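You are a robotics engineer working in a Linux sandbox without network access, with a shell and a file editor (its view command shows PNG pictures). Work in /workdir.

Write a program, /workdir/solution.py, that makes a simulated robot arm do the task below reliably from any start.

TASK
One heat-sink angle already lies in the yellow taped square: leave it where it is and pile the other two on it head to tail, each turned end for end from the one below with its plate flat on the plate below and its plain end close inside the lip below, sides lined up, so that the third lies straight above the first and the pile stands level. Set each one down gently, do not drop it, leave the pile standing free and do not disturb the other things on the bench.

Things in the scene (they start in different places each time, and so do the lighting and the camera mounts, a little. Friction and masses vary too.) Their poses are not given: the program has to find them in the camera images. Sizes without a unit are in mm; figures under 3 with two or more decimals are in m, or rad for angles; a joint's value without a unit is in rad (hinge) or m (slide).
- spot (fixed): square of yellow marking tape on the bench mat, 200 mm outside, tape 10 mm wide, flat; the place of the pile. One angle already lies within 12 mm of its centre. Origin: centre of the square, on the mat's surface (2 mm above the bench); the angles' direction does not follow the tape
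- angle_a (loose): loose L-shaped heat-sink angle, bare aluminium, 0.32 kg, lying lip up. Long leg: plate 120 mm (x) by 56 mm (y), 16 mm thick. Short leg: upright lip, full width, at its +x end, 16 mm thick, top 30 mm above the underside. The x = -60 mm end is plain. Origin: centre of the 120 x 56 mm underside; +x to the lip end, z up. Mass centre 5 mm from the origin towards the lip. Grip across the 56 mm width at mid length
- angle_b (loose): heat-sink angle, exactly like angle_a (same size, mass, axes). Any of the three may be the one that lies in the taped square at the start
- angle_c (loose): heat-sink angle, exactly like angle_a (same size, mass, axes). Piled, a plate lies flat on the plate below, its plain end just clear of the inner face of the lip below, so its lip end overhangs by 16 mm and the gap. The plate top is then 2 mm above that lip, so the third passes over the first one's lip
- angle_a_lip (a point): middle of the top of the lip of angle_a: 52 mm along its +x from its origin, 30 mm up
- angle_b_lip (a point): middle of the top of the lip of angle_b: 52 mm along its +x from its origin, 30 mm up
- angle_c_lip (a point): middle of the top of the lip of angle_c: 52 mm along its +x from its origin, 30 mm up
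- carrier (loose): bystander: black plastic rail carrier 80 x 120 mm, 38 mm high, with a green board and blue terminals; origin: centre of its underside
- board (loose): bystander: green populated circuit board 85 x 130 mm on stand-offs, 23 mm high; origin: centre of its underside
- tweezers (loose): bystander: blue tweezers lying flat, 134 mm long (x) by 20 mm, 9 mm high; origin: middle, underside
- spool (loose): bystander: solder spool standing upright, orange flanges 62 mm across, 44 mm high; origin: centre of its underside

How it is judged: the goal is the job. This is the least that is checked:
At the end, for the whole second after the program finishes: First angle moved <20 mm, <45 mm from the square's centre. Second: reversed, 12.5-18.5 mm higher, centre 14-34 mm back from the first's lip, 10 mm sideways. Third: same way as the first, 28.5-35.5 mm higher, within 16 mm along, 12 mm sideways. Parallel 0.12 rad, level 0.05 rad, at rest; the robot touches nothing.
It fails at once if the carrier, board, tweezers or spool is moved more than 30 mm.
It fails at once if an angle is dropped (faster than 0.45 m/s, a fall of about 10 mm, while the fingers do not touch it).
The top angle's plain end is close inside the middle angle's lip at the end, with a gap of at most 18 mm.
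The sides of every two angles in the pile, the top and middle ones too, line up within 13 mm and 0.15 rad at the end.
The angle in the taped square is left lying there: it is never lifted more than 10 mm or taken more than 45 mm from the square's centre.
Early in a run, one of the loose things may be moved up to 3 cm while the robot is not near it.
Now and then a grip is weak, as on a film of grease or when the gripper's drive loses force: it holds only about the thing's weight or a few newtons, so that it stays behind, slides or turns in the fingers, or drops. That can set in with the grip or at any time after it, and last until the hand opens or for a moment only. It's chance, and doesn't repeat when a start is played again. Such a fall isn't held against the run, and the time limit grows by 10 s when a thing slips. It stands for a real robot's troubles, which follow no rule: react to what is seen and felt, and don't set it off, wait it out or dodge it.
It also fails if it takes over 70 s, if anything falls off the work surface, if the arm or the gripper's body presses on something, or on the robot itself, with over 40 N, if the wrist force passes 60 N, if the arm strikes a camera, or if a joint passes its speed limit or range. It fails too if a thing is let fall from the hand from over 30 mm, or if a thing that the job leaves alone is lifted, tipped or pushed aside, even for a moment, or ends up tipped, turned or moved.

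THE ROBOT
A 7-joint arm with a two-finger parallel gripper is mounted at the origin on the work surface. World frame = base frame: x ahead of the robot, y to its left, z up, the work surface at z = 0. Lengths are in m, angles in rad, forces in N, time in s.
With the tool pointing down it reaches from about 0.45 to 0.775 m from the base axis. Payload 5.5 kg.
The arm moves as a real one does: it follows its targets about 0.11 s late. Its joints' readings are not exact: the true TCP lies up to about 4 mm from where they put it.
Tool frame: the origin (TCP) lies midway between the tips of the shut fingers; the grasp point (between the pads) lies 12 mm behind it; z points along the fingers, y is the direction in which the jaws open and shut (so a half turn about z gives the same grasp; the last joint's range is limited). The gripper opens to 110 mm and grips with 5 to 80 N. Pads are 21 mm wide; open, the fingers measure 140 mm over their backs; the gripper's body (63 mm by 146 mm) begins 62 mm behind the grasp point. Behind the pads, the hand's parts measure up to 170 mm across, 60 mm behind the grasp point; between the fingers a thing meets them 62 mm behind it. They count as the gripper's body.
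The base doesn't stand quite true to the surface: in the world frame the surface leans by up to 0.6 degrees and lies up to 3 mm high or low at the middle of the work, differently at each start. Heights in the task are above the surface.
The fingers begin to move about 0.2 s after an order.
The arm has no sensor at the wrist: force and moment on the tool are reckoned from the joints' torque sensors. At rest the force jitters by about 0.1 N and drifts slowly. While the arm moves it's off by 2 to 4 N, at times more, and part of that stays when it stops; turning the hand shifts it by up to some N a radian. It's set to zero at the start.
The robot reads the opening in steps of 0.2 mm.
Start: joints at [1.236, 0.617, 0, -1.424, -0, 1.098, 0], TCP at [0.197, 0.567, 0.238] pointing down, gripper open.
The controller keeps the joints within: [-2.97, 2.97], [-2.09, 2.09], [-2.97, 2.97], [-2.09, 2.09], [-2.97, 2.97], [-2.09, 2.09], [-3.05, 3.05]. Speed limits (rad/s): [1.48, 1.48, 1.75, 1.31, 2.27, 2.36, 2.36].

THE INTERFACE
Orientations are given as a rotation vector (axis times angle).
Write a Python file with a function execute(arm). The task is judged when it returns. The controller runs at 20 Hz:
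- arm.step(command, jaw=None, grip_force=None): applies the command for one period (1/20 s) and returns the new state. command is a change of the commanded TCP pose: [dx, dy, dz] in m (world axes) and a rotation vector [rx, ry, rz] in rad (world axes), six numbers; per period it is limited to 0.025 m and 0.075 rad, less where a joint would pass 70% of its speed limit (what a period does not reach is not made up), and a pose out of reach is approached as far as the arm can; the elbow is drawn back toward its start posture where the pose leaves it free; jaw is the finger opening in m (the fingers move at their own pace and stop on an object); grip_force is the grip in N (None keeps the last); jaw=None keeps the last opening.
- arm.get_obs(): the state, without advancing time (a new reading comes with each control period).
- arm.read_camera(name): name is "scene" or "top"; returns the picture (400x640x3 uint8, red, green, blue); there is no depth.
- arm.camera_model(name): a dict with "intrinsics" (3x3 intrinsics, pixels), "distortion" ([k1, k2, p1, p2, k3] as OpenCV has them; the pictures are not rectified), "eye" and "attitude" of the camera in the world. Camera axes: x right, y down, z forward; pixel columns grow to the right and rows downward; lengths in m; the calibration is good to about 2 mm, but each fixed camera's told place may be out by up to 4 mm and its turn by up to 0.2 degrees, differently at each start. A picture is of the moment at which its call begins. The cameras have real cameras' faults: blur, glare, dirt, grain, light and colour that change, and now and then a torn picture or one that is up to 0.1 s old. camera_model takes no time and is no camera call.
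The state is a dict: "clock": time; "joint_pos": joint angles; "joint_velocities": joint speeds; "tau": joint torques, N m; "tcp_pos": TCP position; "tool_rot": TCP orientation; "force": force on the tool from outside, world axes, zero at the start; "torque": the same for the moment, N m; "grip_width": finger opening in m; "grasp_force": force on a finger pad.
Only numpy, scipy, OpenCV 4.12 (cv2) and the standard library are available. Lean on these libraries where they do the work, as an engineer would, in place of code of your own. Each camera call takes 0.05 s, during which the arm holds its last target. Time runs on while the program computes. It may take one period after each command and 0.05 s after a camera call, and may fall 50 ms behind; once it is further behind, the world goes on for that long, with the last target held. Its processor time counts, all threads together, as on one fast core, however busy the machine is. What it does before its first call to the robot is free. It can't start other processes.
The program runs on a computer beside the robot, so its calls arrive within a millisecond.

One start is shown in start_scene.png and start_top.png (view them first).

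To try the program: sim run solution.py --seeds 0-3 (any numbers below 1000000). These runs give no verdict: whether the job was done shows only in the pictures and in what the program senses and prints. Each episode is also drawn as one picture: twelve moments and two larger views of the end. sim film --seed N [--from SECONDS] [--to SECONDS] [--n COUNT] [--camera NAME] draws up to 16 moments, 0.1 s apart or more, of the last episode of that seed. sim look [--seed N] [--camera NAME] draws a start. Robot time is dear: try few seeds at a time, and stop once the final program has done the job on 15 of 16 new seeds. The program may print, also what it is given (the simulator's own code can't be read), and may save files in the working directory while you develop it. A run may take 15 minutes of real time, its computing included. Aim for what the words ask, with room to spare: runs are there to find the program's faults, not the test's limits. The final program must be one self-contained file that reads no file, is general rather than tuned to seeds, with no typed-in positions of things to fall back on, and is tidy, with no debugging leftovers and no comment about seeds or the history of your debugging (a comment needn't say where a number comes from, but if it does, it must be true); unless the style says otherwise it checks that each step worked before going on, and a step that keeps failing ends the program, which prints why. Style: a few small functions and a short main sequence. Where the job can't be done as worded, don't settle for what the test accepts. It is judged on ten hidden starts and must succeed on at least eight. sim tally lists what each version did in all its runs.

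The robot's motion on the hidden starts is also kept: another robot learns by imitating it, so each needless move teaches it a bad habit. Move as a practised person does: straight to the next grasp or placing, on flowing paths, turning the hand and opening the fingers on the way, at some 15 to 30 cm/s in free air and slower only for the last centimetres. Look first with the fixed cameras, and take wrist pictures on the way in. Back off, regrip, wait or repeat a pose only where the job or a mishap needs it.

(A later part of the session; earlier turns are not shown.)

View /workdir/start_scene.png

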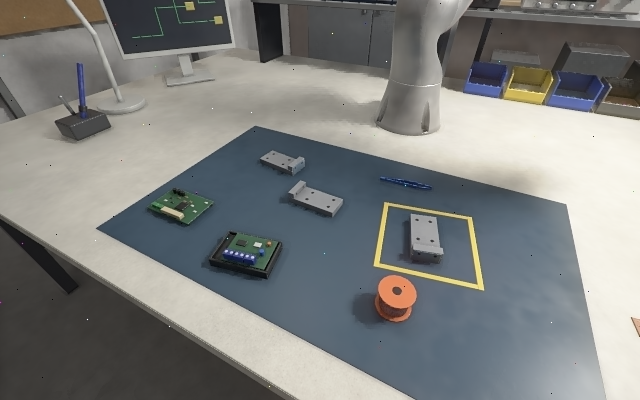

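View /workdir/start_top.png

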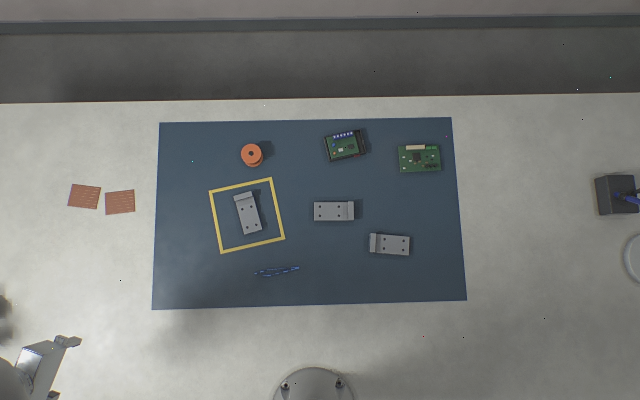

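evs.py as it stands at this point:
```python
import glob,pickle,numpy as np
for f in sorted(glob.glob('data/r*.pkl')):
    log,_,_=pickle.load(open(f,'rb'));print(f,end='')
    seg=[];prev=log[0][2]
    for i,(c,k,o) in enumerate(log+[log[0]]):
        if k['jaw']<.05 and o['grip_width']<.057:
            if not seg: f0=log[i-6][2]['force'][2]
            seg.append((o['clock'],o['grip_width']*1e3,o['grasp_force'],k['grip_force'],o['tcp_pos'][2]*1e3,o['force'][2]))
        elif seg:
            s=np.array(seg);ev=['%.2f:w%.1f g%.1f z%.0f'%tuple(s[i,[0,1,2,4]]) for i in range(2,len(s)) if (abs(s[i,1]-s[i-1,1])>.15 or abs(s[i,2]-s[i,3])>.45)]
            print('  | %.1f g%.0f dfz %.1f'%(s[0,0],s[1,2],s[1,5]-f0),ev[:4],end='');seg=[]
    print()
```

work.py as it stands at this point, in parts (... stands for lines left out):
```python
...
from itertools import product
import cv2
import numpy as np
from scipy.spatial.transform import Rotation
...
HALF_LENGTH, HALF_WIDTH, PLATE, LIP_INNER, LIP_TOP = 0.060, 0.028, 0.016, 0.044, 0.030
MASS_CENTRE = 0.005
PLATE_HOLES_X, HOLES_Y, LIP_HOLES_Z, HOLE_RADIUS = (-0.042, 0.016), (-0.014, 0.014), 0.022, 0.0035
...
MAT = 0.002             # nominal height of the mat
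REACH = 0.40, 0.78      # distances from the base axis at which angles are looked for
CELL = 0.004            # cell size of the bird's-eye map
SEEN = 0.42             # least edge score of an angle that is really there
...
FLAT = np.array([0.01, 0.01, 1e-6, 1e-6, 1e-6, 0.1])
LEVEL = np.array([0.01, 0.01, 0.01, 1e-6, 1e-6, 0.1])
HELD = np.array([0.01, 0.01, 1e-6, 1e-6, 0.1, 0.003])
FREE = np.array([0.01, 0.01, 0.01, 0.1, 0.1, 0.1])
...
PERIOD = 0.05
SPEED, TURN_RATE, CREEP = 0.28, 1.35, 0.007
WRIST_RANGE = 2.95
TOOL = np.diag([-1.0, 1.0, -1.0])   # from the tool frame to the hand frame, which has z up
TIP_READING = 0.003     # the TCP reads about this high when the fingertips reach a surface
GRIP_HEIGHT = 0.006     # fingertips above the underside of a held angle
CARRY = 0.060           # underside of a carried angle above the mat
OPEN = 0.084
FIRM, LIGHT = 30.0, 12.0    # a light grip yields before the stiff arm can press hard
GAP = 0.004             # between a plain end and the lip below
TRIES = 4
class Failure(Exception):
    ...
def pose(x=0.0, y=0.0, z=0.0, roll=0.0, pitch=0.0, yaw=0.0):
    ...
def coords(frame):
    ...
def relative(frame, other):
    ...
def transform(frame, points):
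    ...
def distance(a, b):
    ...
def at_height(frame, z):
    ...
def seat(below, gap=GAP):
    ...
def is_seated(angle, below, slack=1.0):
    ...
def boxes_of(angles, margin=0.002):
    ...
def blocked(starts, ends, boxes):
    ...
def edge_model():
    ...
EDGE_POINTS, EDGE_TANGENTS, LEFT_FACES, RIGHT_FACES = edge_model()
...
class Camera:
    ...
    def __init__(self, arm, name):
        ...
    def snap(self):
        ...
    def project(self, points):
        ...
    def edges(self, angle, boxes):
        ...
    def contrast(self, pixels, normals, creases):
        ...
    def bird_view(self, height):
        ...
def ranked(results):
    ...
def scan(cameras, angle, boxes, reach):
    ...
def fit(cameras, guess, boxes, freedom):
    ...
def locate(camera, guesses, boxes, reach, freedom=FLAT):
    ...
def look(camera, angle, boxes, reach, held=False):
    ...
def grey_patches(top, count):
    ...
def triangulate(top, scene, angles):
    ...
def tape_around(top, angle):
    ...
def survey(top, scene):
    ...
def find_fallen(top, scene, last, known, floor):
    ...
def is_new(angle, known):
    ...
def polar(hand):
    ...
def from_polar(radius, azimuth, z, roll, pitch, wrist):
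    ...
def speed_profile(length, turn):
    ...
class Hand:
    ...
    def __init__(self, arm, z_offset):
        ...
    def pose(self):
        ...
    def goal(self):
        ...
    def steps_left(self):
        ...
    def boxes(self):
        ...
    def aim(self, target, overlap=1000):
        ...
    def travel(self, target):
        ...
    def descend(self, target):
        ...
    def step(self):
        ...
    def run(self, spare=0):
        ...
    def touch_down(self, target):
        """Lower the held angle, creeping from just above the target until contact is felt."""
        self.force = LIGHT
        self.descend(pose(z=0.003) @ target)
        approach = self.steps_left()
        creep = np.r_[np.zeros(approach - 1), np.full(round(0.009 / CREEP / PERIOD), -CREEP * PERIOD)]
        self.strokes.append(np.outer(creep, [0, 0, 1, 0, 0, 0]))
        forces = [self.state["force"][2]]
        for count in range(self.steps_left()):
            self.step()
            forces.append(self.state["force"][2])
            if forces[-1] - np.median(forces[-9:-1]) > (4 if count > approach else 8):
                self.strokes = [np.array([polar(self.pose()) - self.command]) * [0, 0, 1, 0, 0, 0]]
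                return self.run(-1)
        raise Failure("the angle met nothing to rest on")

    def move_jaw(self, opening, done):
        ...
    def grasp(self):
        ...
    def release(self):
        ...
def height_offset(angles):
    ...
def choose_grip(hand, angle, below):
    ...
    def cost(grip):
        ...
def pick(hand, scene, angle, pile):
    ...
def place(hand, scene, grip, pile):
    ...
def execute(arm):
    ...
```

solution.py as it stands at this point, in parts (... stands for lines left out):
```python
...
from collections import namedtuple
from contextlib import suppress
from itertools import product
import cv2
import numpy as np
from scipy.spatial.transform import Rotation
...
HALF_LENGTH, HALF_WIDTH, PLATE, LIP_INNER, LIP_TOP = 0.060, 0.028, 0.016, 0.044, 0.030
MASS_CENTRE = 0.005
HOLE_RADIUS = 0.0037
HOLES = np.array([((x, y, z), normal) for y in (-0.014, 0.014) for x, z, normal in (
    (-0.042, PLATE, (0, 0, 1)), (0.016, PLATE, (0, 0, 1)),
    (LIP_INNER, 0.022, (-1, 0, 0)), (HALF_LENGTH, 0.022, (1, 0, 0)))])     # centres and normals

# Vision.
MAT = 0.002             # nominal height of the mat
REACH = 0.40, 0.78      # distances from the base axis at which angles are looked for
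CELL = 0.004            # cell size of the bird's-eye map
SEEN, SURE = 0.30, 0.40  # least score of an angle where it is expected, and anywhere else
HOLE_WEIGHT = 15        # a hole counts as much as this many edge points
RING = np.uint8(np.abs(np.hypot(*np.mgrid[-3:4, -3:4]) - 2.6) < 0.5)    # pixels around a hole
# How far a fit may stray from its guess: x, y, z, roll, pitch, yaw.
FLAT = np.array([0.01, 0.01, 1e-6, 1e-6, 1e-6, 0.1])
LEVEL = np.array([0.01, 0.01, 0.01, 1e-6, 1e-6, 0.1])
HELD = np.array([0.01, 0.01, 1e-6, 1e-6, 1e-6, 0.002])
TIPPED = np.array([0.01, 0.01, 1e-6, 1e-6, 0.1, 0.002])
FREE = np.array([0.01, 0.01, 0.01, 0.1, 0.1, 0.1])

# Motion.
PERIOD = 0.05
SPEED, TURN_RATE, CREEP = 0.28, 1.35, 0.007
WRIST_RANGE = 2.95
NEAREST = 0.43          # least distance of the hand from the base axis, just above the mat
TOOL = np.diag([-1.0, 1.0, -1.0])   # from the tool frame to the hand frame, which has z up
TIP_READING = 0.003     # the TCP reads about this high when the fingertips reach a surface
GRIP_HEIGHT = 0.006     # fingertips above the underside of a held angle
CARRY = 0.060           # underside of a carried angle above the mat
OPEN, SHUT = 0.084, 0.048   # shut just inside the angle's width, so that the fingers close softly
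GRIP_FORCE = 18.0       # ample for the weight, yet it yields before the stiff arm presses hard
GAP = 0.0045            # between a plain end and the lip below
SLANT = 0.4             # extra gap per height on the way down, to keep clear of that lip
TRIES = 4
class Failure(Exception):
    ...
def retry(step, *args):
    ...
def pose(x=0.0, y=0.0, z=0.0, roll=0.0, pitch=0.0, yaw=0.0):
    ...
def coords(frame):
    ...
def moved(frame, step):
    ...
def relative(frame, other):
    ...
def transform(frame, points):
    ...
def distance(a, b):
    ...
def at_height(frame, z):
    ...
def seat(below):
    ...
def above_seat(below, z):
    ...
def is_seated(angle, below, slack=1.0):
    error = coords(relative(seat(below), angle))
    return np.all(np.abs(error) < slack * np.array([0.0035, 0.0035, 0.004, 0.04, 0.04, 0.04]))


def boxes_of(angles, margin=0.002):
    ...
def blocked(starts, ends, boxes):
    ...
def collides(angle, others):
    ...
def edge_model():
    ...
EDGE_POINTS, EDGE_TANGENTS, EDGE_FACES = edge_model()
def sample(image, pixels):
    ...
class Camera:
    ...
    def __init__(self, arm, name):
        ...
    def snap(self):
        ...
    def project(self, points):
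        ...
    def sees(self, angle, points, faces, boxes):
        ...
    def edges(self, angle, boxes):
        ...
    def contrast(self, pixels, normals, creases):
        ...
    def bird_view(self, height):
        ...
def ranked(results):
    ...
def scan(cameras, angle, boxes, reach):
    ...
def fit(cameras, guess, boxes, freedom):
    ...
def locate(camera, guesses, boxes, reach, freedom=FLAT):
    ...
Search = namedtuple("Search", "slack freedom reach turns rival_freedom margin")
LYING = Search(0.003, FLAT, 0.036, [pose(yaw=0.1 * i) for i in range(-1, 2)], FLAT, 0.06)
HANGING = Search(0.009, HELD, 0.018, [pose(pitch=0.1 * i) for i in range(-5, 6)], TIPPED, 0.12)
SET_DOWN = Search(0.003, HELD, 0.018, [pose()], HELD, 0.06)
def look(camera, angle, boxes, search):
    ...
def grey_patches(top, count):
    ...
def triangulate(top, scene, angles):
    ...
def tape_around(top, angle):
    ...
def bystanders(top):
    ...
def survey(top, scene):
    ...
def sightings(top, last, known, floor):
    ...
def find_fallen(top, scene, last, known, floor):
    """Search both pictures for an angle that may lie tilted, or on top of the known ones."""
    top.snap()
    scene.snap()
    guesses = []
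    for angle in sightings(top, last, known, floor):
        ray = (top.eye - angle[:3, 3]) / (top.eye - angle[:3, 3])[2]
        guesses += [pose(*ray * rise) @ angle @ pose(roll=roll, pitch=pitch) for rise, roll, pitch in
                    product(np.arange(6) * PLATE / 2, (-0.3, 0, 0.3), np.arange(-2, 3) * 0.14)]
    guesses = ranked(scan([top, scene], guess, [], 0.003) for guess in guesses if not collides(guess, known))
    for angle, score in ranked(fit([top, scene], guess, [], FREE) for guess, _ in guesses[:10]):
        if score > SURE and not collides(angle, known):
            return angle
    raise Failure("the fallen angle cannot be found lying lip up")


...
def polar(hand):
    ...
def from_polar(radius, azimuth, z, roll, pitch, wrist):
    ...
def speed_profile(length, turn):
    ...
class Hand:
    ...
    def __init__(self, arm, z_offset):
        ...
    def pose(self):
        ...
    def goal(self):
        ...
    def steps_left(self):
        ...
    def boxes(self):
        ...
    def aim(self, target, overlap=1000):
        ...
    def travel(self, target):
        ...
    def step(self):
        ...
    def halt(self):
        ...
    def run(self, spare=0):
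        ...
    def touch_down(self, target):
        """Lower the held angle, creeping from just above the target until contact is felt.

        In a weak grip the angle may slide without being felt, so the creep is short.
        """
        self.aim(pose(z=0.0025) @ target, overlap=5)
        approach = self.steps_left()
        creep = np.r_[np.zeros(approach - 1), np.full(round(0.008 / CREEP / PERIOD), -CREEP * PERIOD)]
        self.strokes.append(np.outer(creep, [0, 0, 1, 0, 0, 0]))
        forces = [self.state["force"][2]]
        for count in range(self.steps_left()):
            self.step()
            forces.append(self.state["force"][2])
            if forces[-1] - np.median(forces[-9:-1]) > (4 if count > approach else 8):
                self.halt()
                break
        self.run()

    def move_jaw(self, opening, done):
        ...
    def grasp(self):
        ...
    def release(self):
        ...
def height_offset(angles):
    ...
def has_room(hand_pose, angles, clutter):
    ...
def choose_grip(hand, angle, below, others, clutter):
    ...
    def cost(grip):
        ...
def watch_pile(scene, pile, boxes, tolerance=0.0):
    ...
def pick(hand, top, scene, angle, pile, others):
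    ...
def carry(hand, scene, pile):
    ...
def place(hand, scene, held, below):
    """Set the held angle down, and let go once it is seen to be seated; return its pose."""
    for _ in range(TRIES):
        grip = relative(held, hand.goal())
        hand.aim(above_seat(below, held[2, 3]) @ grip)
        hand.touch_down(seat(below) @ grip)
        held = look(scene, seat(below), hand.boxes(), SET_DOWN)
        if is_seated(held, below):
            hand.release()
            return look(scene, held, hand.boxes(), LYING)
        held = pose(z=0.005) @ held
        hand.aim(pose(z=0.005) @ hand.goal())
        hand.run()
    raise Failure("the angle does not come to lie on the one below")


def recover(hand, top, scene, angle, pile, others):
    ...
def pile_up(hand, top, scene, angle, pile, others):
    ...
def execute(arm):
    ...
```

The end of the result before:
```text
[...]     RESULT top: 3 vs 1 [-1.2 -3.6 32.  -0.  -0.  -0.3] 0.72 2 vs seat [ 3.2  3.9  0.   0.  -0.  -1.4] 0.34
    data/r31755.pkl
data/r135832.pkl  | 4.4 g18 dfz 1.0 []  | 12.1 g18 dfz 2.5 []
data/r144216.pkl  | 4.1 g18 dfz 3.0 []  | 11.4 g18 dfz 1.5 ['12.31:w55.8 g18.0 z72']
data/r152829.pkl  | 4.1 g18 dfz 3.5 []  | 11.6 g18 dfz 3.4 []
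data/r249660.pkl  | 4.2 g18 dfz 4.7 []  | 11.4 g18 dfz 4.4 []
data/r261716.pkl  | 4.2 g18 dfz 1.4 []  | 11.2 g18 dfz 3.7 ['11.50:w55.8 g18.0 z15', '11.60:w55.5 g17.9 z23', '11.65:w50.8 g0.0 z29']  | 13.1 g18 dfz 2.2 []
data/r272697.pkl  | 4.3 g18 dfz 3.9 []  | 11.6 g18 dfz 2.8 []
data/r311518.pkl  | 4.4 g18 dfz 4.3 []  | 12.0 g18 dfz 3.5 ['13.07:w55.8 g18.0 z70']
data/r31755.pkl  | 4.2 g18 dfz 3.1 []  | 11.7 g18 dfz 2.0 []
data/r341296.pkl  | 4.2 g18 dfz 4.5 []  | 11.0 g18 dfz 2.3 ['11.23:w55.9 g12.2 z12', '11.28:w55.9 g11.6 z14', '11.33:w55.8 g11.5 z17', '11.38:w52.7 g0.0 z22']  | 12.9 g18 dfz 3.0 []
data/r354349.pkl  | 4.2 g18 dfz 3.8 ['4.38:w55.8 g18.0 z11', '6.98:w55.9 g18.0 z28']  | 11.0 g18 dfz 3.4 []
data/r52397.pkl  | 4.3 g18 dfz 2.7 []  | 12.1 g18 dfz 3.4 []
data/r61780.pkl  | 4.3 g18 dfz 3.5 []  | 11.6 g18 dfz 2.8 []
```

```bash
cd /workdir; python3 - <<'E'
s=open('solution.py').read()
def sub(a,b):
    global s
    assert a in s,a
    s=s.replace(a,b)
sub("SEEN, SURE = 0.30, 0.40  # least score of an angle where it is expected, and anywhere else","SEEN = 0.27             # least score of an angle that is where it was expected\nSURE = 0.35             # ... of one that is found elsewhere\nCERTAIN = 0.45          # ... of one that has fallen and may lie any way")
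sub("if score > SURE and not collides","if score > CERTAIN and not collides")
sub("pose(z=0.0025) @ target","pose(z=0.0035) @ target")
sub("round(0.008 / CREEP","round(0.009 / CREEP")
sub("0.28, 1.35, 0.007","0.28, 1.35, 0.0075")
sub("np.array([0.0035, 0.0035,","np.array([0.0033, 0.003,")
sub("held = pose(z=0.005) @ held\n        hand.aim(pose(z=0.005) @ hand.goal())","lift = pose(z=0.005)\n        held = lift @ held\n        hand.aim(lift @ hand.goal())")
open('solution.py','w').write(s)
E
rm data/r*; cat solution.py dbg.py rec.py > dev.py; sim run dev.py --seeds 29-30 > o.txt;  grep -E "^seed|peaks|Mishap|Stopped|RESULT|FAILED|fallen|touch|Error|data/|(place|carry).*pics[2-9]| s0.[0-3]" o.txt; python3 evs.py; cat solution.py; awk 'length>115' solution.py
```

```text
seed 29: ran (19.99 s, 0.09 s of it while the program computed)
  peaks (forces smoothed over 0.04 s; joint_speed as a share of its limit): {'wrist_N': 10.8, 'joint_speed': 0.58}
      t6.7 watch_pile [-0.1  0.6  0.  -0.   0.  -0.5] s0.36 n98 pics1
      touch dz 1.8 F [-2.9  1.3  3.8]
      touch dz 0.8 F [-8.1 -9.1  7.3]
    RESULT top: 3 vs 1 [-0.1 -2.4 32.  -0.  -0.  -0.4] 0.76 2 vs seat [ 1.3 -0.4 -0.   0.   0.   1.4] 0.31
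    data/r261716.pkl
seed 30: ran (19.96 s, 0.06 s of it while the program computed)
  peaks (forces smoothed over 0.04 s; joint_speed as a share of its limit): {'wrist_N': 20.58, 'joint_speed': 0.37}
      touch dz 1.0 F [-0.7 -2.3  9.7]
      touch dz 2.9 F [ 1.1 -0.3  7.1]
      touch dz -0.1 F [-0.8 -2.6  9.9]
    RESULT top: 3 vs 1 [-1.5  0.  32.   0.   0.  -0.8] 0.60 2 vs seat [ 1.3 -2.   0.  -0.  -0.  -0.6] 0.46
    data/r341296.pkl
seed 29 drawn, picture: /workdir/pics/film_65_29.png
seed 30 drawn, picture: /workdir/pics/film_65_30.png
data/r261716.pkl  | 4.2 g18 dfz 4.0 []  | 11.4 g18 dfz 1.3 []
data/r341296.pkl  | 4.2 g18 dfz 4.1 []  | 11.2 g18 dfz 2.9 []
"""Pile two heat-sink angles head to tail on the one that lies in the taped square.

Angles are found by fitting a model of their edges and holes to the pictures. Both
cameras survey the bench; the scene camera, which sees under the hand, guides each grasp
and measures the held angle against the pile. Poses are 4x4 matrices; units are m, rad, N, s.
"""
from collections import namedtuple
from contextlib import suppress
from itertools import product

import cv2
import numpy as np
from scipy.spatial.transform import Rotation

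cv2.setNumThreads(1)

# The angle, in its own frame.
HALF_LENGTH, HALF_WIDTH, PLATE, LIP_INNER, LIP_TOP = 0.060, 0.028, 0.016, 0.044, 0.030
MASS_CENTRE = 0.005
HOLE_RADIUS = 0.0037
HOLES = np.array([((x, y, z), normal) for y in (-0.014, 0.014) for x, z, normal in (
    (-0.042, PLATE, (0, 0, 1)), (0.016, PLATE, (0, 0, 1)),
    (LIP_INNER, 0.022, (-1, 0, 0)), (HALF_LENGTH, 0.022, (1, 0, 0)))])     # centres and normals

# Vision.
MAT = 0.002             # nominal height of the mat
REACH = 0.40, 0.78      # distances from the base axis at which angles are looked for
CELL = 0.004            # cell size of the bird's-eye map
SEEN = 0.27             # least score of an angle that is where it was expected
SURE = 0.35             # ... of one that is found elsewhere
CERTAIN = 0.45          # ... of one that has fallen and may lie any way
HOLE_WEIGHT = 15        # a hole counts as much as this many edge points
RING = np.uint8(np.abs(np.hypot(*np.mgrid[-3:4, -3:4]) - 2.6) < 0.5)    # pixels around a hole
# How far a fit may stray from its guess: x, y, z, roll, pitch, yaw.
FLAT = np.array([0.01, 0.01, 1e-6, 1e-6, 1e-6, 0.1])
LEVEL = np.array([0.01, 0.01, 0.01, 1e-6, 1e-6, 0.1])
HELD = np.array([0.01, 0.01, 1e-6, 1e-6, 1e-6, 0.002])
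TIPPED = np.array([0.01, 0.01, 1e-6, 1e-6, 0.1, 0.002])
FREE = np.array([0.01, 0.01, 0.01, 0.1, 0.1, 0.1])

# Motion.
PERIOD = 0.05
SPEED, TURN_RATE, CREEP = 0.28, 1.35, 0.0075
WRIST_RANGE = 2.95
NEAREST = 0.43          # least distance of the hand from the base axis, just above the mat
TOOL = np.diag([-1.0, 1.0, -1.0])   # from the tool frame to the hand frame, which has z up
TIP_READING = 0.003     # the TCP reads about this high when the fingertips reach a surface
GRIP_HEIGHT = 0.006     # fingertips above the underside of a held angle
CARRY = 0.060           # underside of a carried angle above the mat
OPEN, SHUT = 0.084, 0.048   # shut just inside the angle's width, so that the fingers close softly
GRIP_FORCE = 18.0       # ample for the weight, yet it yields before the stiff arm presses hard
GAP = 0.0045            # between a plain end and the lip below
SLANT = 0.4             # extra gap per height on the way down, to keep clear of that lip
TRIES = 4


class Failure(Exception):
    """A step of the job did not work."""


def retry(step, *args):
    """Run a step that takes its own pictures until it works, a few times at most."""
    for _ in range(TRIES - 1):
        with suppress(Failure):
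            return step(*args)
    return step(*args)


# ---------------------------------------------------------------- geometry

def pose(x=0.0, y=0.0, z=0.0, roll=0.0, pitch=0.0, yaw=0.0):
    matrix = np.eye(4)
    matrix[:3, :3] = Rotation.from_euler("xyz", [roll, pitch, yaw]).as_matrix()
    matrix[:3, 3] = x, y, z
    return matrix


def coords(frame):
    """x, y, z, roll, pitch, yaw of a pose."""
    return np.r_[frame[:3, 3], Rotation.from_matrix(frame[:3, :3]).as_euler("xyz")]


def moved(frame, step):
    """A pose shifted along the world's axes and turned about its own."""
    result = frame.copy()
    result[:3, 3] += step[:3]
    result[:3, :3] = frame[:3, :3] @ cv2.Rodrigues(step[3:])[0]
    return result


def relative(frame, other):
    return np.linalg.inv(frame) @ other


def transform(frame, points):
    return points @ frame[:3, :3].T + frame[:3, 3]


def distance(a, b):
    return np.linalg.norm((a - b)[:2, 3])


def at_height(frame, z):
    return pose(z=z - frame[2, 3]) @ frame


def seat(below):
    """Where an angle lies when it is piled head to tail on another."""
    return below @ pose(x=LIP_INNER - HALF_LENGTH - GAP, z=PLATE, yaw=np.pi)


def above_seat(below, z):
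    """The pose at height z on the slanting way down to the seat."""
    height = z - seat(below)[2, 3]
    return seat(below) @ pose(x=SLANT * height, z=height)


def is_seated(angle, below, slack=1.0):
    error = coords(relative(seat(below), angle))
    return np.all(np.abs(error) < slack * np.array([0.0033, 0.003, 0.004, 0.04, 0.04, 0.04]))


def boxes_of(angles, margin=0.002):
    """Angles as boxes: (frame, low corner, high corner)."""
    plate = (-HALF_LENGTH, -HALF_WIDTH, 0), (HALF_LENGTH, HALF_WIDTH, PLATE)
    lip = (LIP_INNER, -HALF_WIDTH, 0), (HALF_LENGTH, HALF_WIDTH, LIP_TOP)
    return [(angle, np.subtract(low, margin), np.add(high, margin))
            for angle in angles for low, high in (plate, lip)]


def blocked(starts, ends, boxes):
    """Which of the straight lines from the starts to the ends meet one of the boxes."""
    mask = np.zeros(len(starts), bool)
    for frame, low, high in boxes:
        start = (starts - frame[:3, 3]) @ frame[:3, :3]
        line = (ends - starts) @ frame[:3, :3] + 1e-12
        a, b = (low - start) / line, (high - start) / line
        mask |= np.minimum(a, b).max(1).clip(0) < np.maximum(a, b).min(1).clip(None, 1)
    return mask


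def collides(angle, others):
    """Whether the core of an angle's plate would lie inside one of the others."""
    starts = np.array([(-0.05, y, PLATE / 2) for y in (-0.02, 0, 0.02)])
    return blocked(transform(angle, starts), transform(angle, starts * [-1, 1, 1]), boxes_of(others, 0)).any()


def edge_model():
    """Points on the edges and hole rims: position, tangent, and the normals of the faces
    to their left and right (a hole has no face to its right)."""
    ey = np.array([0.0, 1.0, 0.0])
    outline = np.array([(-HALF_LENGTH, 0, 0), (-HALF_LENGTH, 0, PLATE), (LIP_INNER, 0, PLATE),
                        (LIP_INNER, 0, LIP_TOP), (HALF_LENGTH, 0, LIP_TOP), (HALF_LENGTH, 0, 0)])
    sides = np.roll(outline, -1, 0) - outline
    normals = np.cross(sides, ey) / np.linalg.norm(sides, axis=1, keepdims=True)
    half, edges, rows = HALF_WIDTH * ey, [], []
    for i, (corner, side, normal) in enumerate(zip(outline, sides, normals)):
        edges += [(corner - half, side, normal, -ey), (corner + half + side, -side, normal, ey)]
        if i != 2:      # the inner corner is lost in its own shade
            edges.append((corner + half, -2 * half, normal, normals[i - 1]))
    for start, side, left, right in edges:
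        length = np.linalg.norm(side)
        rows += [(start + side * along / length, side / length, left, right)
                 for along in np.linspace(0.004, length - 0.004, round(length / 0.007))]
    for (centre, normal), turn in product(HOLES, np.arange(8) * np.pi / 4):
        spoke = np.cos(turn) * ey + np.sin(turn) * np.cross(normal, ey)
        rows.append((centre + HOLE_RADIUS * spoke, np.cross(spoke, normal), normal, np.zeros(3)))
    points, tangents, *faces = np.array(rows).swapaxes(0, 1)
    return points, tangents, np.array(faces)


EDGE_POINTS, EDGE_TANGENTS, EDGE_FACES = edge_model()


# ---------------------------------------------------------------- vision

def sample(image, pixels):
    if not pixels.size:
        return np.zeros(pixels.shape[:2] + image.shape[2:])
    return cv2.remap(image, pixels, None, cv2.INTER_LINEAR)


class Camera:
    """A fixed camera and its latest picture."""

    def __init__(self, arm, name):
        model = arm.camera_model(name)
        self.arm, self.name = arm, name
        self.eye = np.array(model["eye"], float)
        self.intrinsics, self.distortion = model["intrinsics"], model["distortion"]
        self.matrix = self.intrinsics @ Rotation.from_rotvec(model["attitude"]).as_matrix().T
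        self.picture = self.gradient = self.spots = None

    def snap(self):
        self.picture = self.arm.read_camera(self.name)
        if np.any(self.distortion):
            self.picture = cv2.undistort(self.picture, self.intrinsics, self.distortion)
        grey = cv2.transform(self.picture.astype(np.float32), np.float32([[0.7, 0.3, 0.0]]))
        grey = cv2.GaussianBlur(grey, (0, 0), 0.6)
        level = cv2.blur(grey, (9, 9)) + 20
        self.gradient = cv2.merge([cv2.Sobel(grey, -1, *order, scale=1 / 8) / level for order in ((1, 0), (0, 1))])
        spots = cv2.GaussianBlur((cv2.erode(grey, RING) - grey).clip(0) / level, (0, 0), 0.7)
        self.spots = spots / (spots + 0.05)

    def project(self, points):
        rays = (points - self.eye) @ self.matrix.T
        return (rays[..., :2] / rays[..., 2:]).astype(np.float32)

    def sees(self, angle, points, faces, boxes):
        """Which of an angle's points are not hidden and lie on a face turned to the camera."""
        points = transform(angle, points)
        view = (self.eye - points) @ angle[:3, :3]
        facing = (faces * view).sum(-1) > 0.15 * np.linalg.norm(view, axis=1)
        return facing & ~blocked(points, self.eye, boxes + boxes_of([angle], -0.0005))

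    def edges(self, angle, boxes):
        """The edge points in view: own coordinates, pixels, pixel normals towards the
        angle's inside, and whether each lies on a crease between two visible faces."""
        left, right = self.sees(angle, EDGE_POINTS, EDGE_FACES, boxes)
        keep = left | right
        pixels = self.project(transform(angle, EDGE_POINTS[keep]))
        steps = np.where(left, 0.002, -0.002)[:, None] * EDGE_TANGENTS
        along = self.project(transform(angle, (EDGE_POINTS + steps)[keep])) - pixels
        normals = along[:, ::-1] * np.float32([1, -1]) / np.linalg.norm(along, axis=1, keepdims=True)
        return EDGE_POINTS[keep], pixels, normals, (left & right)[keep]

    def contrast(self, pixels, normals, creases):
        """Edge strength, up to 1, for rows of pixels. Either side of a crease may be the brighter."""
        gradient = sample(self.gradient, pixels)
        slope = gradient[..., 0] * normals[:, 0] + gradient[..., 1] * normals[:, 1]
        slope = np.maximum(slope, -slope * np.float32(0.8) * creases)
        return slope / (slope + 0.05)

    def bird_view(self, height):
        """The bench ahead of the arm as a map: world points and their colours."""
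        axes = np.arange(0.25, 0.9, CELL), np.arange(-0.6, 0.6, CELL), [height]
        grid = np.stack(np.meshgrid(*axes), -1)[:, :, 0]
        return grid, sample(self.picture, self.project(grid))


def ranked(results):
    return sorted(results, key=lambda result: -result[1])


def scan(cameras, angle, boxes, reach):
    """Slide the model over a level grid; return the best pose and its score (0 to 1)."""
    steps = np.arange(-reach, reach + 1e-6, 0.003)
    shifts = np.stack(np.meshgrid(steps, steps, [0.0]), -1).reshape(-1, 1, 3)
    scores, count = 0.0, 0
    for camera in cameras:
        points, _, normals, creases = camera.edges(angle, boxes)
        holes = HOLES[camera.sees(angle, HOLES[:, 0], HOLES[:, 1], boxes), 0]
        scores += camera.contrast(camera.project(transform(angle, points) + shifts), normals, creases).sum(1)
        scores += HOLE_WEIGHT * sample(camera.spots, camera.project(transform(angle, holes) + shifts)).sum(1)
        count += len(points) + HOLE_WEIGHT * len(holes)
    return pose(*shifts[scores.argmax(), 0]) @ angle, scores.max() / max(count, 40)


def fit(cameras, guess, boxes, freedom):
    """Pull the model onto the nearest edges (Gauss-Newton); return the pose and its score."""
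    offsets = np.linspace(-2.5, 2.5, 21, dtype=np.float32)[:, None]
    angle, total = guess, np.zeros(6)
    for window in (2.0, 2.0, 1.5, 1.0, 1.0, 0.7, 0.7):
        hessian, pull = np.diag(freedom ** -2), -total / freedom ** 2
        neighbours = [moved(angle, step) for step in 1e-3 * np.eye(6)]
        for camera in cameras:
            points, pixels, normals, creases = camera.edges(angle, boxes)
            profile = camera.contrast(pixels + offsets[..., None] * normals, normals, creases)
            peaks = profile ** 8 * np.exp(-0.5 * (offsets / window) ** 2) + 1e-20
            error = (peaks * offsets).sum(0) / peaks.sum(0)
            weight = 10 * profile.max(0) ** 2 / (1 + (2 * error / window) ** 2)
            nudged = np.array([camera.project(transform(frame, points)) for frame in neighbours])
            jacobian = 1e3 * ((nudged - pixels) * normals).sum(2)
            hessian += (jacobian * weight) @ jacobian.T
            pull += jacobian @ (weight * error)
        step = np.linalg.solve(hessian, pull)
        angle, total = moved(angle, step), total + step
    return scan(cameras, angle, boxes, 0.0)


def locate(camera, guesses, boxes, reach, freedom=FLAT):
    """Fit the model near the best of the guesses; return the pose and its score."""
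    guess, _ = ranked(scan([camera], guess, boxes, reach) for guess in guesses)[0]
    return fit([camera], guess, boxes, freedom)


Search = namedtuple("Search", "slack freedom reach turns rival_freedom margin")
LYING = Search(0.003, FLAT, 0.036, [pose(yaw=0.1 * i) for i in range(-1, 2)], FLAT, 0.06)
HANGING = Search(0.009, HELD, 0.018, [pose(pitch=0.1 * i) for i in range(-5, 6)], TIPPED, 0.12)
SET_DOWN = Search(0.003, HELD, 0.018, [pose()], HELD, 0.06)


def look(camera, angle, boxes, search):
    """Measure an angle in a new picture, expecting it within the search's slack of a pose.

    It is taken to have moved or turned further only if that fits better by the search's
    margin and the next picture agrees.
    """
    for _ in range(TRIES):
        camera.snap()
        found, score = locate(camera, [angle], boxes, search.slack, search.freedom)
        rival, rival_score = locate(camera, [angle @ turn for turn in search.turns], boxes,
                                    search.reach, search.rival_freedom)
< truncated lines 322-376 >
...= (green > 1.2 * blue) & (red > 0.9 * green) & (red < 1.35 * green)
    radius = np.linalg.norm(grid - angle[:3, 3], axis=2)
    return np.count_nonzero(yellow & (radius > 0.07) & (radius < 0.15))


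def bystanders(top):
    """Points on the mat where the top picture shows something bright blue, green or orange."""
    grid, colours = top.bird_view(MAT)
    red, green, blue = np.moveaxis(cv2.blur(colours, (2, 2)) + 10.0, 2, 0)
    tints = [blue / green, green / np.maximum(red, blue), red / green]
    return grid[(tints[0] > 1.13 * np.percentile(tints[0], 75)) | (tints[1] > 1.2) | (tints[2] > 1.4)]


def survey(top, scene):
    """The angle in the square, then the two loose ones, the nearer first."""
    top.snap()
    scene.snap()
    angles = []
    for angle, score in ranked(ranked(locate(top, [patch @ pose(yaw=yaw)], [], 0.009) for yaw in (0, np.pi))[0]
                               for patch in grey_patches(top, 7)):
        if score > SURE and all(distance(angle, other) > 0.07 for other in angles):
            angles.append(angle)
    if len(angles) < 3:
        raise Failure(f"only {len(angles)} of the three angles can be seen")
    angles = triangulate(top, scene, angles[:3])
    base = max(angles, key=lambda angle: tape_around(top, angle))
    if tape_around(top, base) < 100:
        raise Failure("no angle lies in a yellow square")
    return sorted(angles, key=lambda angle: distance(angle, base))


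def sightings(top, last, known, floor):
    """Outlines in the top picture, near a pose or anywhere on the mat, other than known ones."""
    x, y, _, _, _, yaw = coords(last)
    starts = [pose(x + dx, y + dy, floor, yaw=yaw + turn)
              for dx, dy, turn in product((-0.06, 0, 0.06), (-0.06, 0, 0.06), np.arange(-7, 8) * 0.12)]
    starts += [at_height(patch, floor) @ pose(yaw=turn) for patch in grey_patches(top, 7) for turn in (0, np.pi)]
    found = []
    for angle, _ in ranked(scan([top], start, [], 0.03) for start in starts):
        if all(distance(angle, other) > 0.02 or angle[:3, 0] @ other[:3, 0] < 0.95 for other in known + found):
            found.append(angle)
    return found[:6]


def find_fallen(top, scene, last, known, floor):
    """Search both pictures for an angle that may lie tilted, or on top of the known ones."""
    top.snap()
    scene.snap()
    guesses = []
    for angle in sightings(top, last, known, floor):
        ray = (top.eye - angle[:3, 3]) / (top.eye - angle[:3, 3])[2]
        guesses += [pose(*ray * rise) @ angle @ pose(roll=roll, pitch=pitch) for rise, roll, pitch in
                    product(np.arange(6) * PLATE / 2, (-0.3, 0, 0.3), np.arange(-2, 3) * 0.14)]
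    guesses = ranked(scan([top, scene], guess, [], 0.003) for guess in guesses if not collides(guess, known))
    for angle, score in ranked(fit([top, scene], guess, [], FREE) for guess, _ in guesses[:10]):
        if score > CERTAIN and not collides(angle, known):
            return angle
    raise Failure("the fallen angle cannot be found lying lip up")


# ---------------------------------------------------------------- motion

def polar(hand):
    """Radius, azimuth, height, roll, pitch, and the turn of the last joint."""
    x, y, z, roll, pitch, yaw = coords(hand)
    azimuth = np.arctan2(y, x)
    return np.array([np.hypot(x, y), azimuth, z, roll, pitch, (azimuth - yaw + np.pi) % (2 * np.pi) - np.pi])


def from_polar(radius, azimuth, z, roll, pitch, wrist):
    return pose(radius * np.cos(azimuth), radius * np.sin(azimuth), z, roll, pitch, azimuth - wrist)


def speed_profile(length, turn):
    """The share of a stroke for each period: smooth ramps around a steady speed."""
    ramp = np.clip(1.3 * np.sqrt(length + 0.1 * turn), 0.08, 0.45)
    steps = int(np.ceil((ramp + max(ramp, length / SPEED, turn / TURN_RATE)) / PERIOD))
    times = (np.arange(steps) + 0.5) * PERIOD
    speeds = np.sin(np.pi / 2 * np.minimum(np.minimum(times, times[::-1]) / ramp, 1)) ** 2
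    return speeds / speeds.sum()


class Hand:
    """Moves the hand by overlapping strokes, in polar coordinates about the arm's base.

    Heights are those that the cameras see: `z_offset` is added to the arm's own readings.
    """

    def __init__(self, arm, z_offset):
        self.arm, self.state, self.z_offset = arm, arm.get_obs(), z_offset
        self.jaw, self.holding = OPEN, False
        self.grip = np.eye(4)       # the hand's pose in the frame of the angle it goes for
        self.command, self.strokes = polar(self.pose()), []

    def pose(self):
        frame = pose(*self.state["tcp_pos"] + [0, 0, self.z_offset])
        frame[:3, :3] = Rotation.from_rotvec(self.state["tool_rot"]).as_matrix() @ TOOL
        return frame

    def goal(self):
        return from_polar(*self.command + sum(stroke.sum(0) for stroke in self.strokes))

    def steps_left(self):
        return max(map(len, self.strokes), default=0)

    def boxes(self):
        """The fingers and the gripper's body."""
        half = self.state["grip_width"] / 2
        parts = [((-0.013, half - 0.001, -0.002), (0.013, half + 0.016, 0.08)),
                 ((-0.013, -half - 0.016, -0.002), (0.013, -half + 0.001, 0.08)),
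                 ((-0.032, -0.073, 0.074), (0.032, 0.073, 0.2))]
        return [(self.pose(), np.array(low), np.array(high)) for low, high in parts]

    def aim(self, target, overlap=1000):
        """Add a stroke to the target, which begins `overlap` steps before the others end."""
        start, end = polar(self.goal()), polar(target)
        end[5] = np.clip(end[5], -WRIST_RANGE, WRIST_RANGE)
        change = end - start
        length = np.linalg.norm(change[:3] * [1, (start[0] + end[0]) / 2, 1])
        turn = np.hypot(max(abs(change[1] - change[5]), 0.9 * abs(change[5])), np.hypot(*change[3:5]))
        wait = np.zeros(max(self.steps_left() - overlap, 0))
        self.strokes.append(np.r_[wait, speed_profile(length, turn)][:, None] * change)

    def travel(self, target):
        """Rise to the target's height, and swing over to it as the rise ends."""
        if target[2, 3] > self.goal()[2, 3] + 0.005:
            self.aim(at_height(self.goal(), target[2, 3]))
        self.aim(target, overlap=5)

    def step(self):
        before = from_polar(*self.command)
        self.command = self.command + sum(stroke[0] for stroke in self.strokes)
        self.strokes = [stroke[1:] for stroke in self.strokes if len(stroke) > 1]
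        after = from_polar(*self.command)
        turn = Rotation.from_matrix(after[:3, :3] @ before[:3, :3].T).as_rotvec()
        self.state = self.arm.step(np.r_[(after - before)[:3, 3], turn], jaw=self.jaw, grip_force=GRIP_FORCE)
        if self.holding and self.state["grip_width"] < 2 * HALF_WIDTH - 0.004:
            self.holding = False
            self.halt()
            raise Failure("the angle slipped out of the fingers")

    def halt(self):
        """Brake, and go no lower than the hand is now."""
        speed = sum((stroke[0] for stroke in self.strokes), np.zeros(6))
        speed[2] = max(speed[2], 0)
        self.strokes = [np.outer([0.67, 0.33], speed)]
        self.strokes[0][0, 2] += max(self.pose()[2, 3] - self.command[2], 0)

    def run(self, spare=0):
        """Step until `spare` steps of the strokes are left (negative: as many past their end)."""
        for _ in range(self.steps_left() - spare):
            self.step()

    def touch_down(self, target):
        """Lower the held angle, creeping from just above the target until contact is felt.

        In a weak grip the angle may slide without being felt, so the creep is short.
        """
        self.aim(pose(z=0.0035) @ target, overlap=5)
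        approach = self.steps_left()
        creep = np.r_[np.zeros(approach - 1), np.full(round(0.009 / CREEP / PERIOD), -CREEP * PERIOD)]
        self.strokes.append(np.outer(creep, [0, 0, 1, 0, 0, 0]))
        forces = [self.state["force"][2]]
        for count in range(self.steps_left()):
            self.step()
            forces.append(self.state["force"][2])
            if forces[-1] - np.median(forces[-9:-1]) > (4 if count > approach else 8):
                self.halt()
                break
        self.run()

    def move_jaw(self, opening, done):
        """Order an opening and step until the width read is `done`."""
        self.jaw = opening
        for _ in range(30):
            self.step()
            if done(self.state["grip_width"]):
                return
        raise Failure("the fingers do not follow their order")

    def grasp(self):
        self.move_jaw(SHUT, lambda width: width < 2 * HALF_WIDTH + 0.001)
        self.step()
        if self.state["grip_width"] < 2 * HALF_WIDTH - 0.002 or self.state["grasp_force"] < GRIP_FORCE / 2:
            raise Failure("the fingers have no firm hold of the angle")
        self.holding = True

    def release(self):
        self.holding = False
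        self.move_jaw(OPEN, lambda width: width > 2 * HALF_WIDTH + 0.012)


def height_offset(angles):
    """The mat's height to the cameras less that to the arm, which lies nearer the nominal one."""
    return 2 / 3 * (np.mean([angle[2, 3] for angle in angles]) - MAT) - TIP_READING


# ---------------------------------------------------------------- the job

def has_room(hand_pose, angles, clutter):
    """Whether the open fingers, at a pose within reach, stay clear of angles and bystanders."""
    inner = np.array(list(product((-0.012, 0, 0.012), (-HALF_WIDTH, HALF_WIDTH), [0])))
    outer = inner * [1, (OPEN / 2 + 0.016) / HALF_WIDTH, 1]
    x, y, _ = np.abs(transform(np.linalg.inv(hand_pose), clutter)).T
    return not (polar(hand_pose)[0] < NEAREST
                or blocked(transform(hand_pose, inner), transform(hand_pose, outer), boxes_of(angles)).any()
                or np.count_nonzero((x < 0.017) & (y > HALF_WIDTH + 0.005) & (y < OPEN / 2 + 0.018)) > 2)


def choose_grip(hand, angle, below, others, clutter):
    """The hand's pose on the angle: with room for the fingers, near the mass centre, and
    the way round that needs less turning of the wrist.

    The wrist may fall a little short at the grasp, where the closing fingers turn the angle.
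    """
    def cost(grip):
        wrist = np.array([polar(frame)[5] for frame in (hand.goal(), angle @ grip, seat(below) @ grip)])
        return np.abs(np.diff(wrist)).sum() + (np.abs(wrist) > WRIST_RANGE - 0.05) @ [0, 10, 100]

    for shift in (0, -0.01, 0.01, -0.02, 0.02, -0.03):
        grips = [pose(x=MASS_CENTRE + shift, z=GRIP_HEIGHT, yaw=yaw) for yaw in (0, np.pi)]
        if has_room(angle @ grips[0], others, clutter):
            return min(grips, key=cost)
    raise Failure("there is no room for the fingers beside the angle")


def watch_pile(scene, pile, boxes, tolerance=0.0):
    """Bring the pose of the pile's top angle up to date, unless it is out of sight."""
    with suppress(Failure):
        found = look(scene, pile[-1], boxes, LYING)
        if distance(found, pile[-1]) > tolerance:
            pile[-1] = found


def pick(hand, top, scene, angle, pile, others):
    """Grasp an angle, looking at it again on the way in; return where it lay."""
    unroll = pose(roll=-coords(angle)[3])
    hand.grip = choose_grip(hand, angle @ unroll, pile[-1], pile + others, bystanders(top))
    hand.travel(pose(z=CARRY) @ angle @ unroll @ hand.grip)
    hand.run(4)
    angle = look(scene, angle, hand.boxes(), LYING) @ unroll
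    hand.aim(pose(z=CARRY) @ angle @ hand.grip)
    hand.aim(angle @ hand.grip, overlap=5)
    hand.run(2)
    hand.jaw = SHUT
    hand.run()
    watch_pile(scene, pile, hand.boxes() + boxes_of([angle]))
    hand.grasp()
    return angle


def carry(hand, scene, pile):
    """Bring the held angle over the pile and measure it there; return its pose."""
    hand.travel(above_seat(pile[-1], pile[0][2, 3] + CARRY) @ hand.grip)
    hand.run(-2)
    held = look(scene, hand.goal() @ np.linalg.inv(hand.grip), hand.boxes(), HANGING)
    if abs(coords(held)[4]) > 0.45:
        raise Failure("the angle has tipped too far in the fingers")
    if len(pile) == 1:      # higher up, the held angle hides the one below
        watch_pile(scene, pile, hand.boxes() + boxes_of([held]), tolerance=0.002)
    return held


def place(hand, scene, held, below):
    """Set the held angle down, and let go once it is seen to be seated; return its pose."""
    for _ in range(TRIES):
        grip = relative(held, hand.goal())
        hand.aim(above_seat(below, held[2, 3]) @ grip)
        hand.touch_down(seat(below) @ grip)
        held = look(scene, seat(below), hand.boxes(), SET_DOWN)
        if is_seated(held, below):
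            hand.release()
            return look(scene, held, hand.boxes(), LYING)
        lift = pose(z=0.005)
        held = lift @ held
        hand.aim(lift @ hand.goal())
        hand.run()
    raise Failure("the angle does not come to lie on the one below")


def recover(hand, top, scene, angle, pile, others):
    """After a mishap with the angle last seen lying at `angle`, return where it lies now."""
    if hand.holding:
        grasp = angle @ hand.grip
        hand.travel(pose(z=CARRY) @ grasp)
        with suppress(Failure):
            hand.touch_down(grasp)
    last = hand.pose() @ np.linalg.inv(hand.grip)
    left_behind = hand.jaw == SHUT and distance(last, angle) < 0.015
    hand.release()
    if left_behind:
        return angle
    aside = polar(at_height(hand.goal(), max(hand.goal()[2, 3], pile[0][2, 3] + 0.1)))
    aside[1] += np.copysign(0.5, aside[1] - np.arctan2(top.eye[1], top.eye[0]))
    aside[0], aside[3:5] = max(aside[0], 0.5), 0
    hand.travel(from_polar(*aside))
    hand.run()
    return retry(find_fallen, top, scene, last, pile + others, pile[0][2, 3])


def pile_up(hand, top, scene, angle, pile, others):
    """Put one angle on the pile, starting afresh after a mishap."""
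    for _ in range(TRIES + 1):
        try:
            angle = pick(hand, top, scene, angle, pile, others)
            angle = place(hand, scene, carry(hand, scene, pile), pile[-1])
        except Failure as mishap:
            print(f"Mishap: {mishap}.")
            angle = recover(hand, top, scene, angle, pile, others)
        if is_seated(angle, pile[-1], slack=1.3):
            return pile.append(at_height(angle, seat(pile[-1])[2, 3]))
    raise Failure("an angle could not be piled in several tries")


def execute(arm):
    top, scene = Camera(arm, "top"), Camera(arm, "scene")
    try:
        base, near, far = retry(survey, top, scene)
        hand, pile = Hand(arm, height_offset([base, near, far])), [base]
        pile_up(hand, top, scene, near, pile, [far])
        pile_up(hand, top, scene, far, pile, [])
        hand.aim(pose(z=CARRY) @ hand.goal())
        hand.run(-2)
        print("The three angles are piled.")
    except Failure as failure:
        print(f"Stopped: {failure}.")
        if score < SURE or np.linalg.norm(misses[-1] - misses[0]) > 0.005 or abs((points[-1] - points[0])[2, 3]) > 0.007:
```

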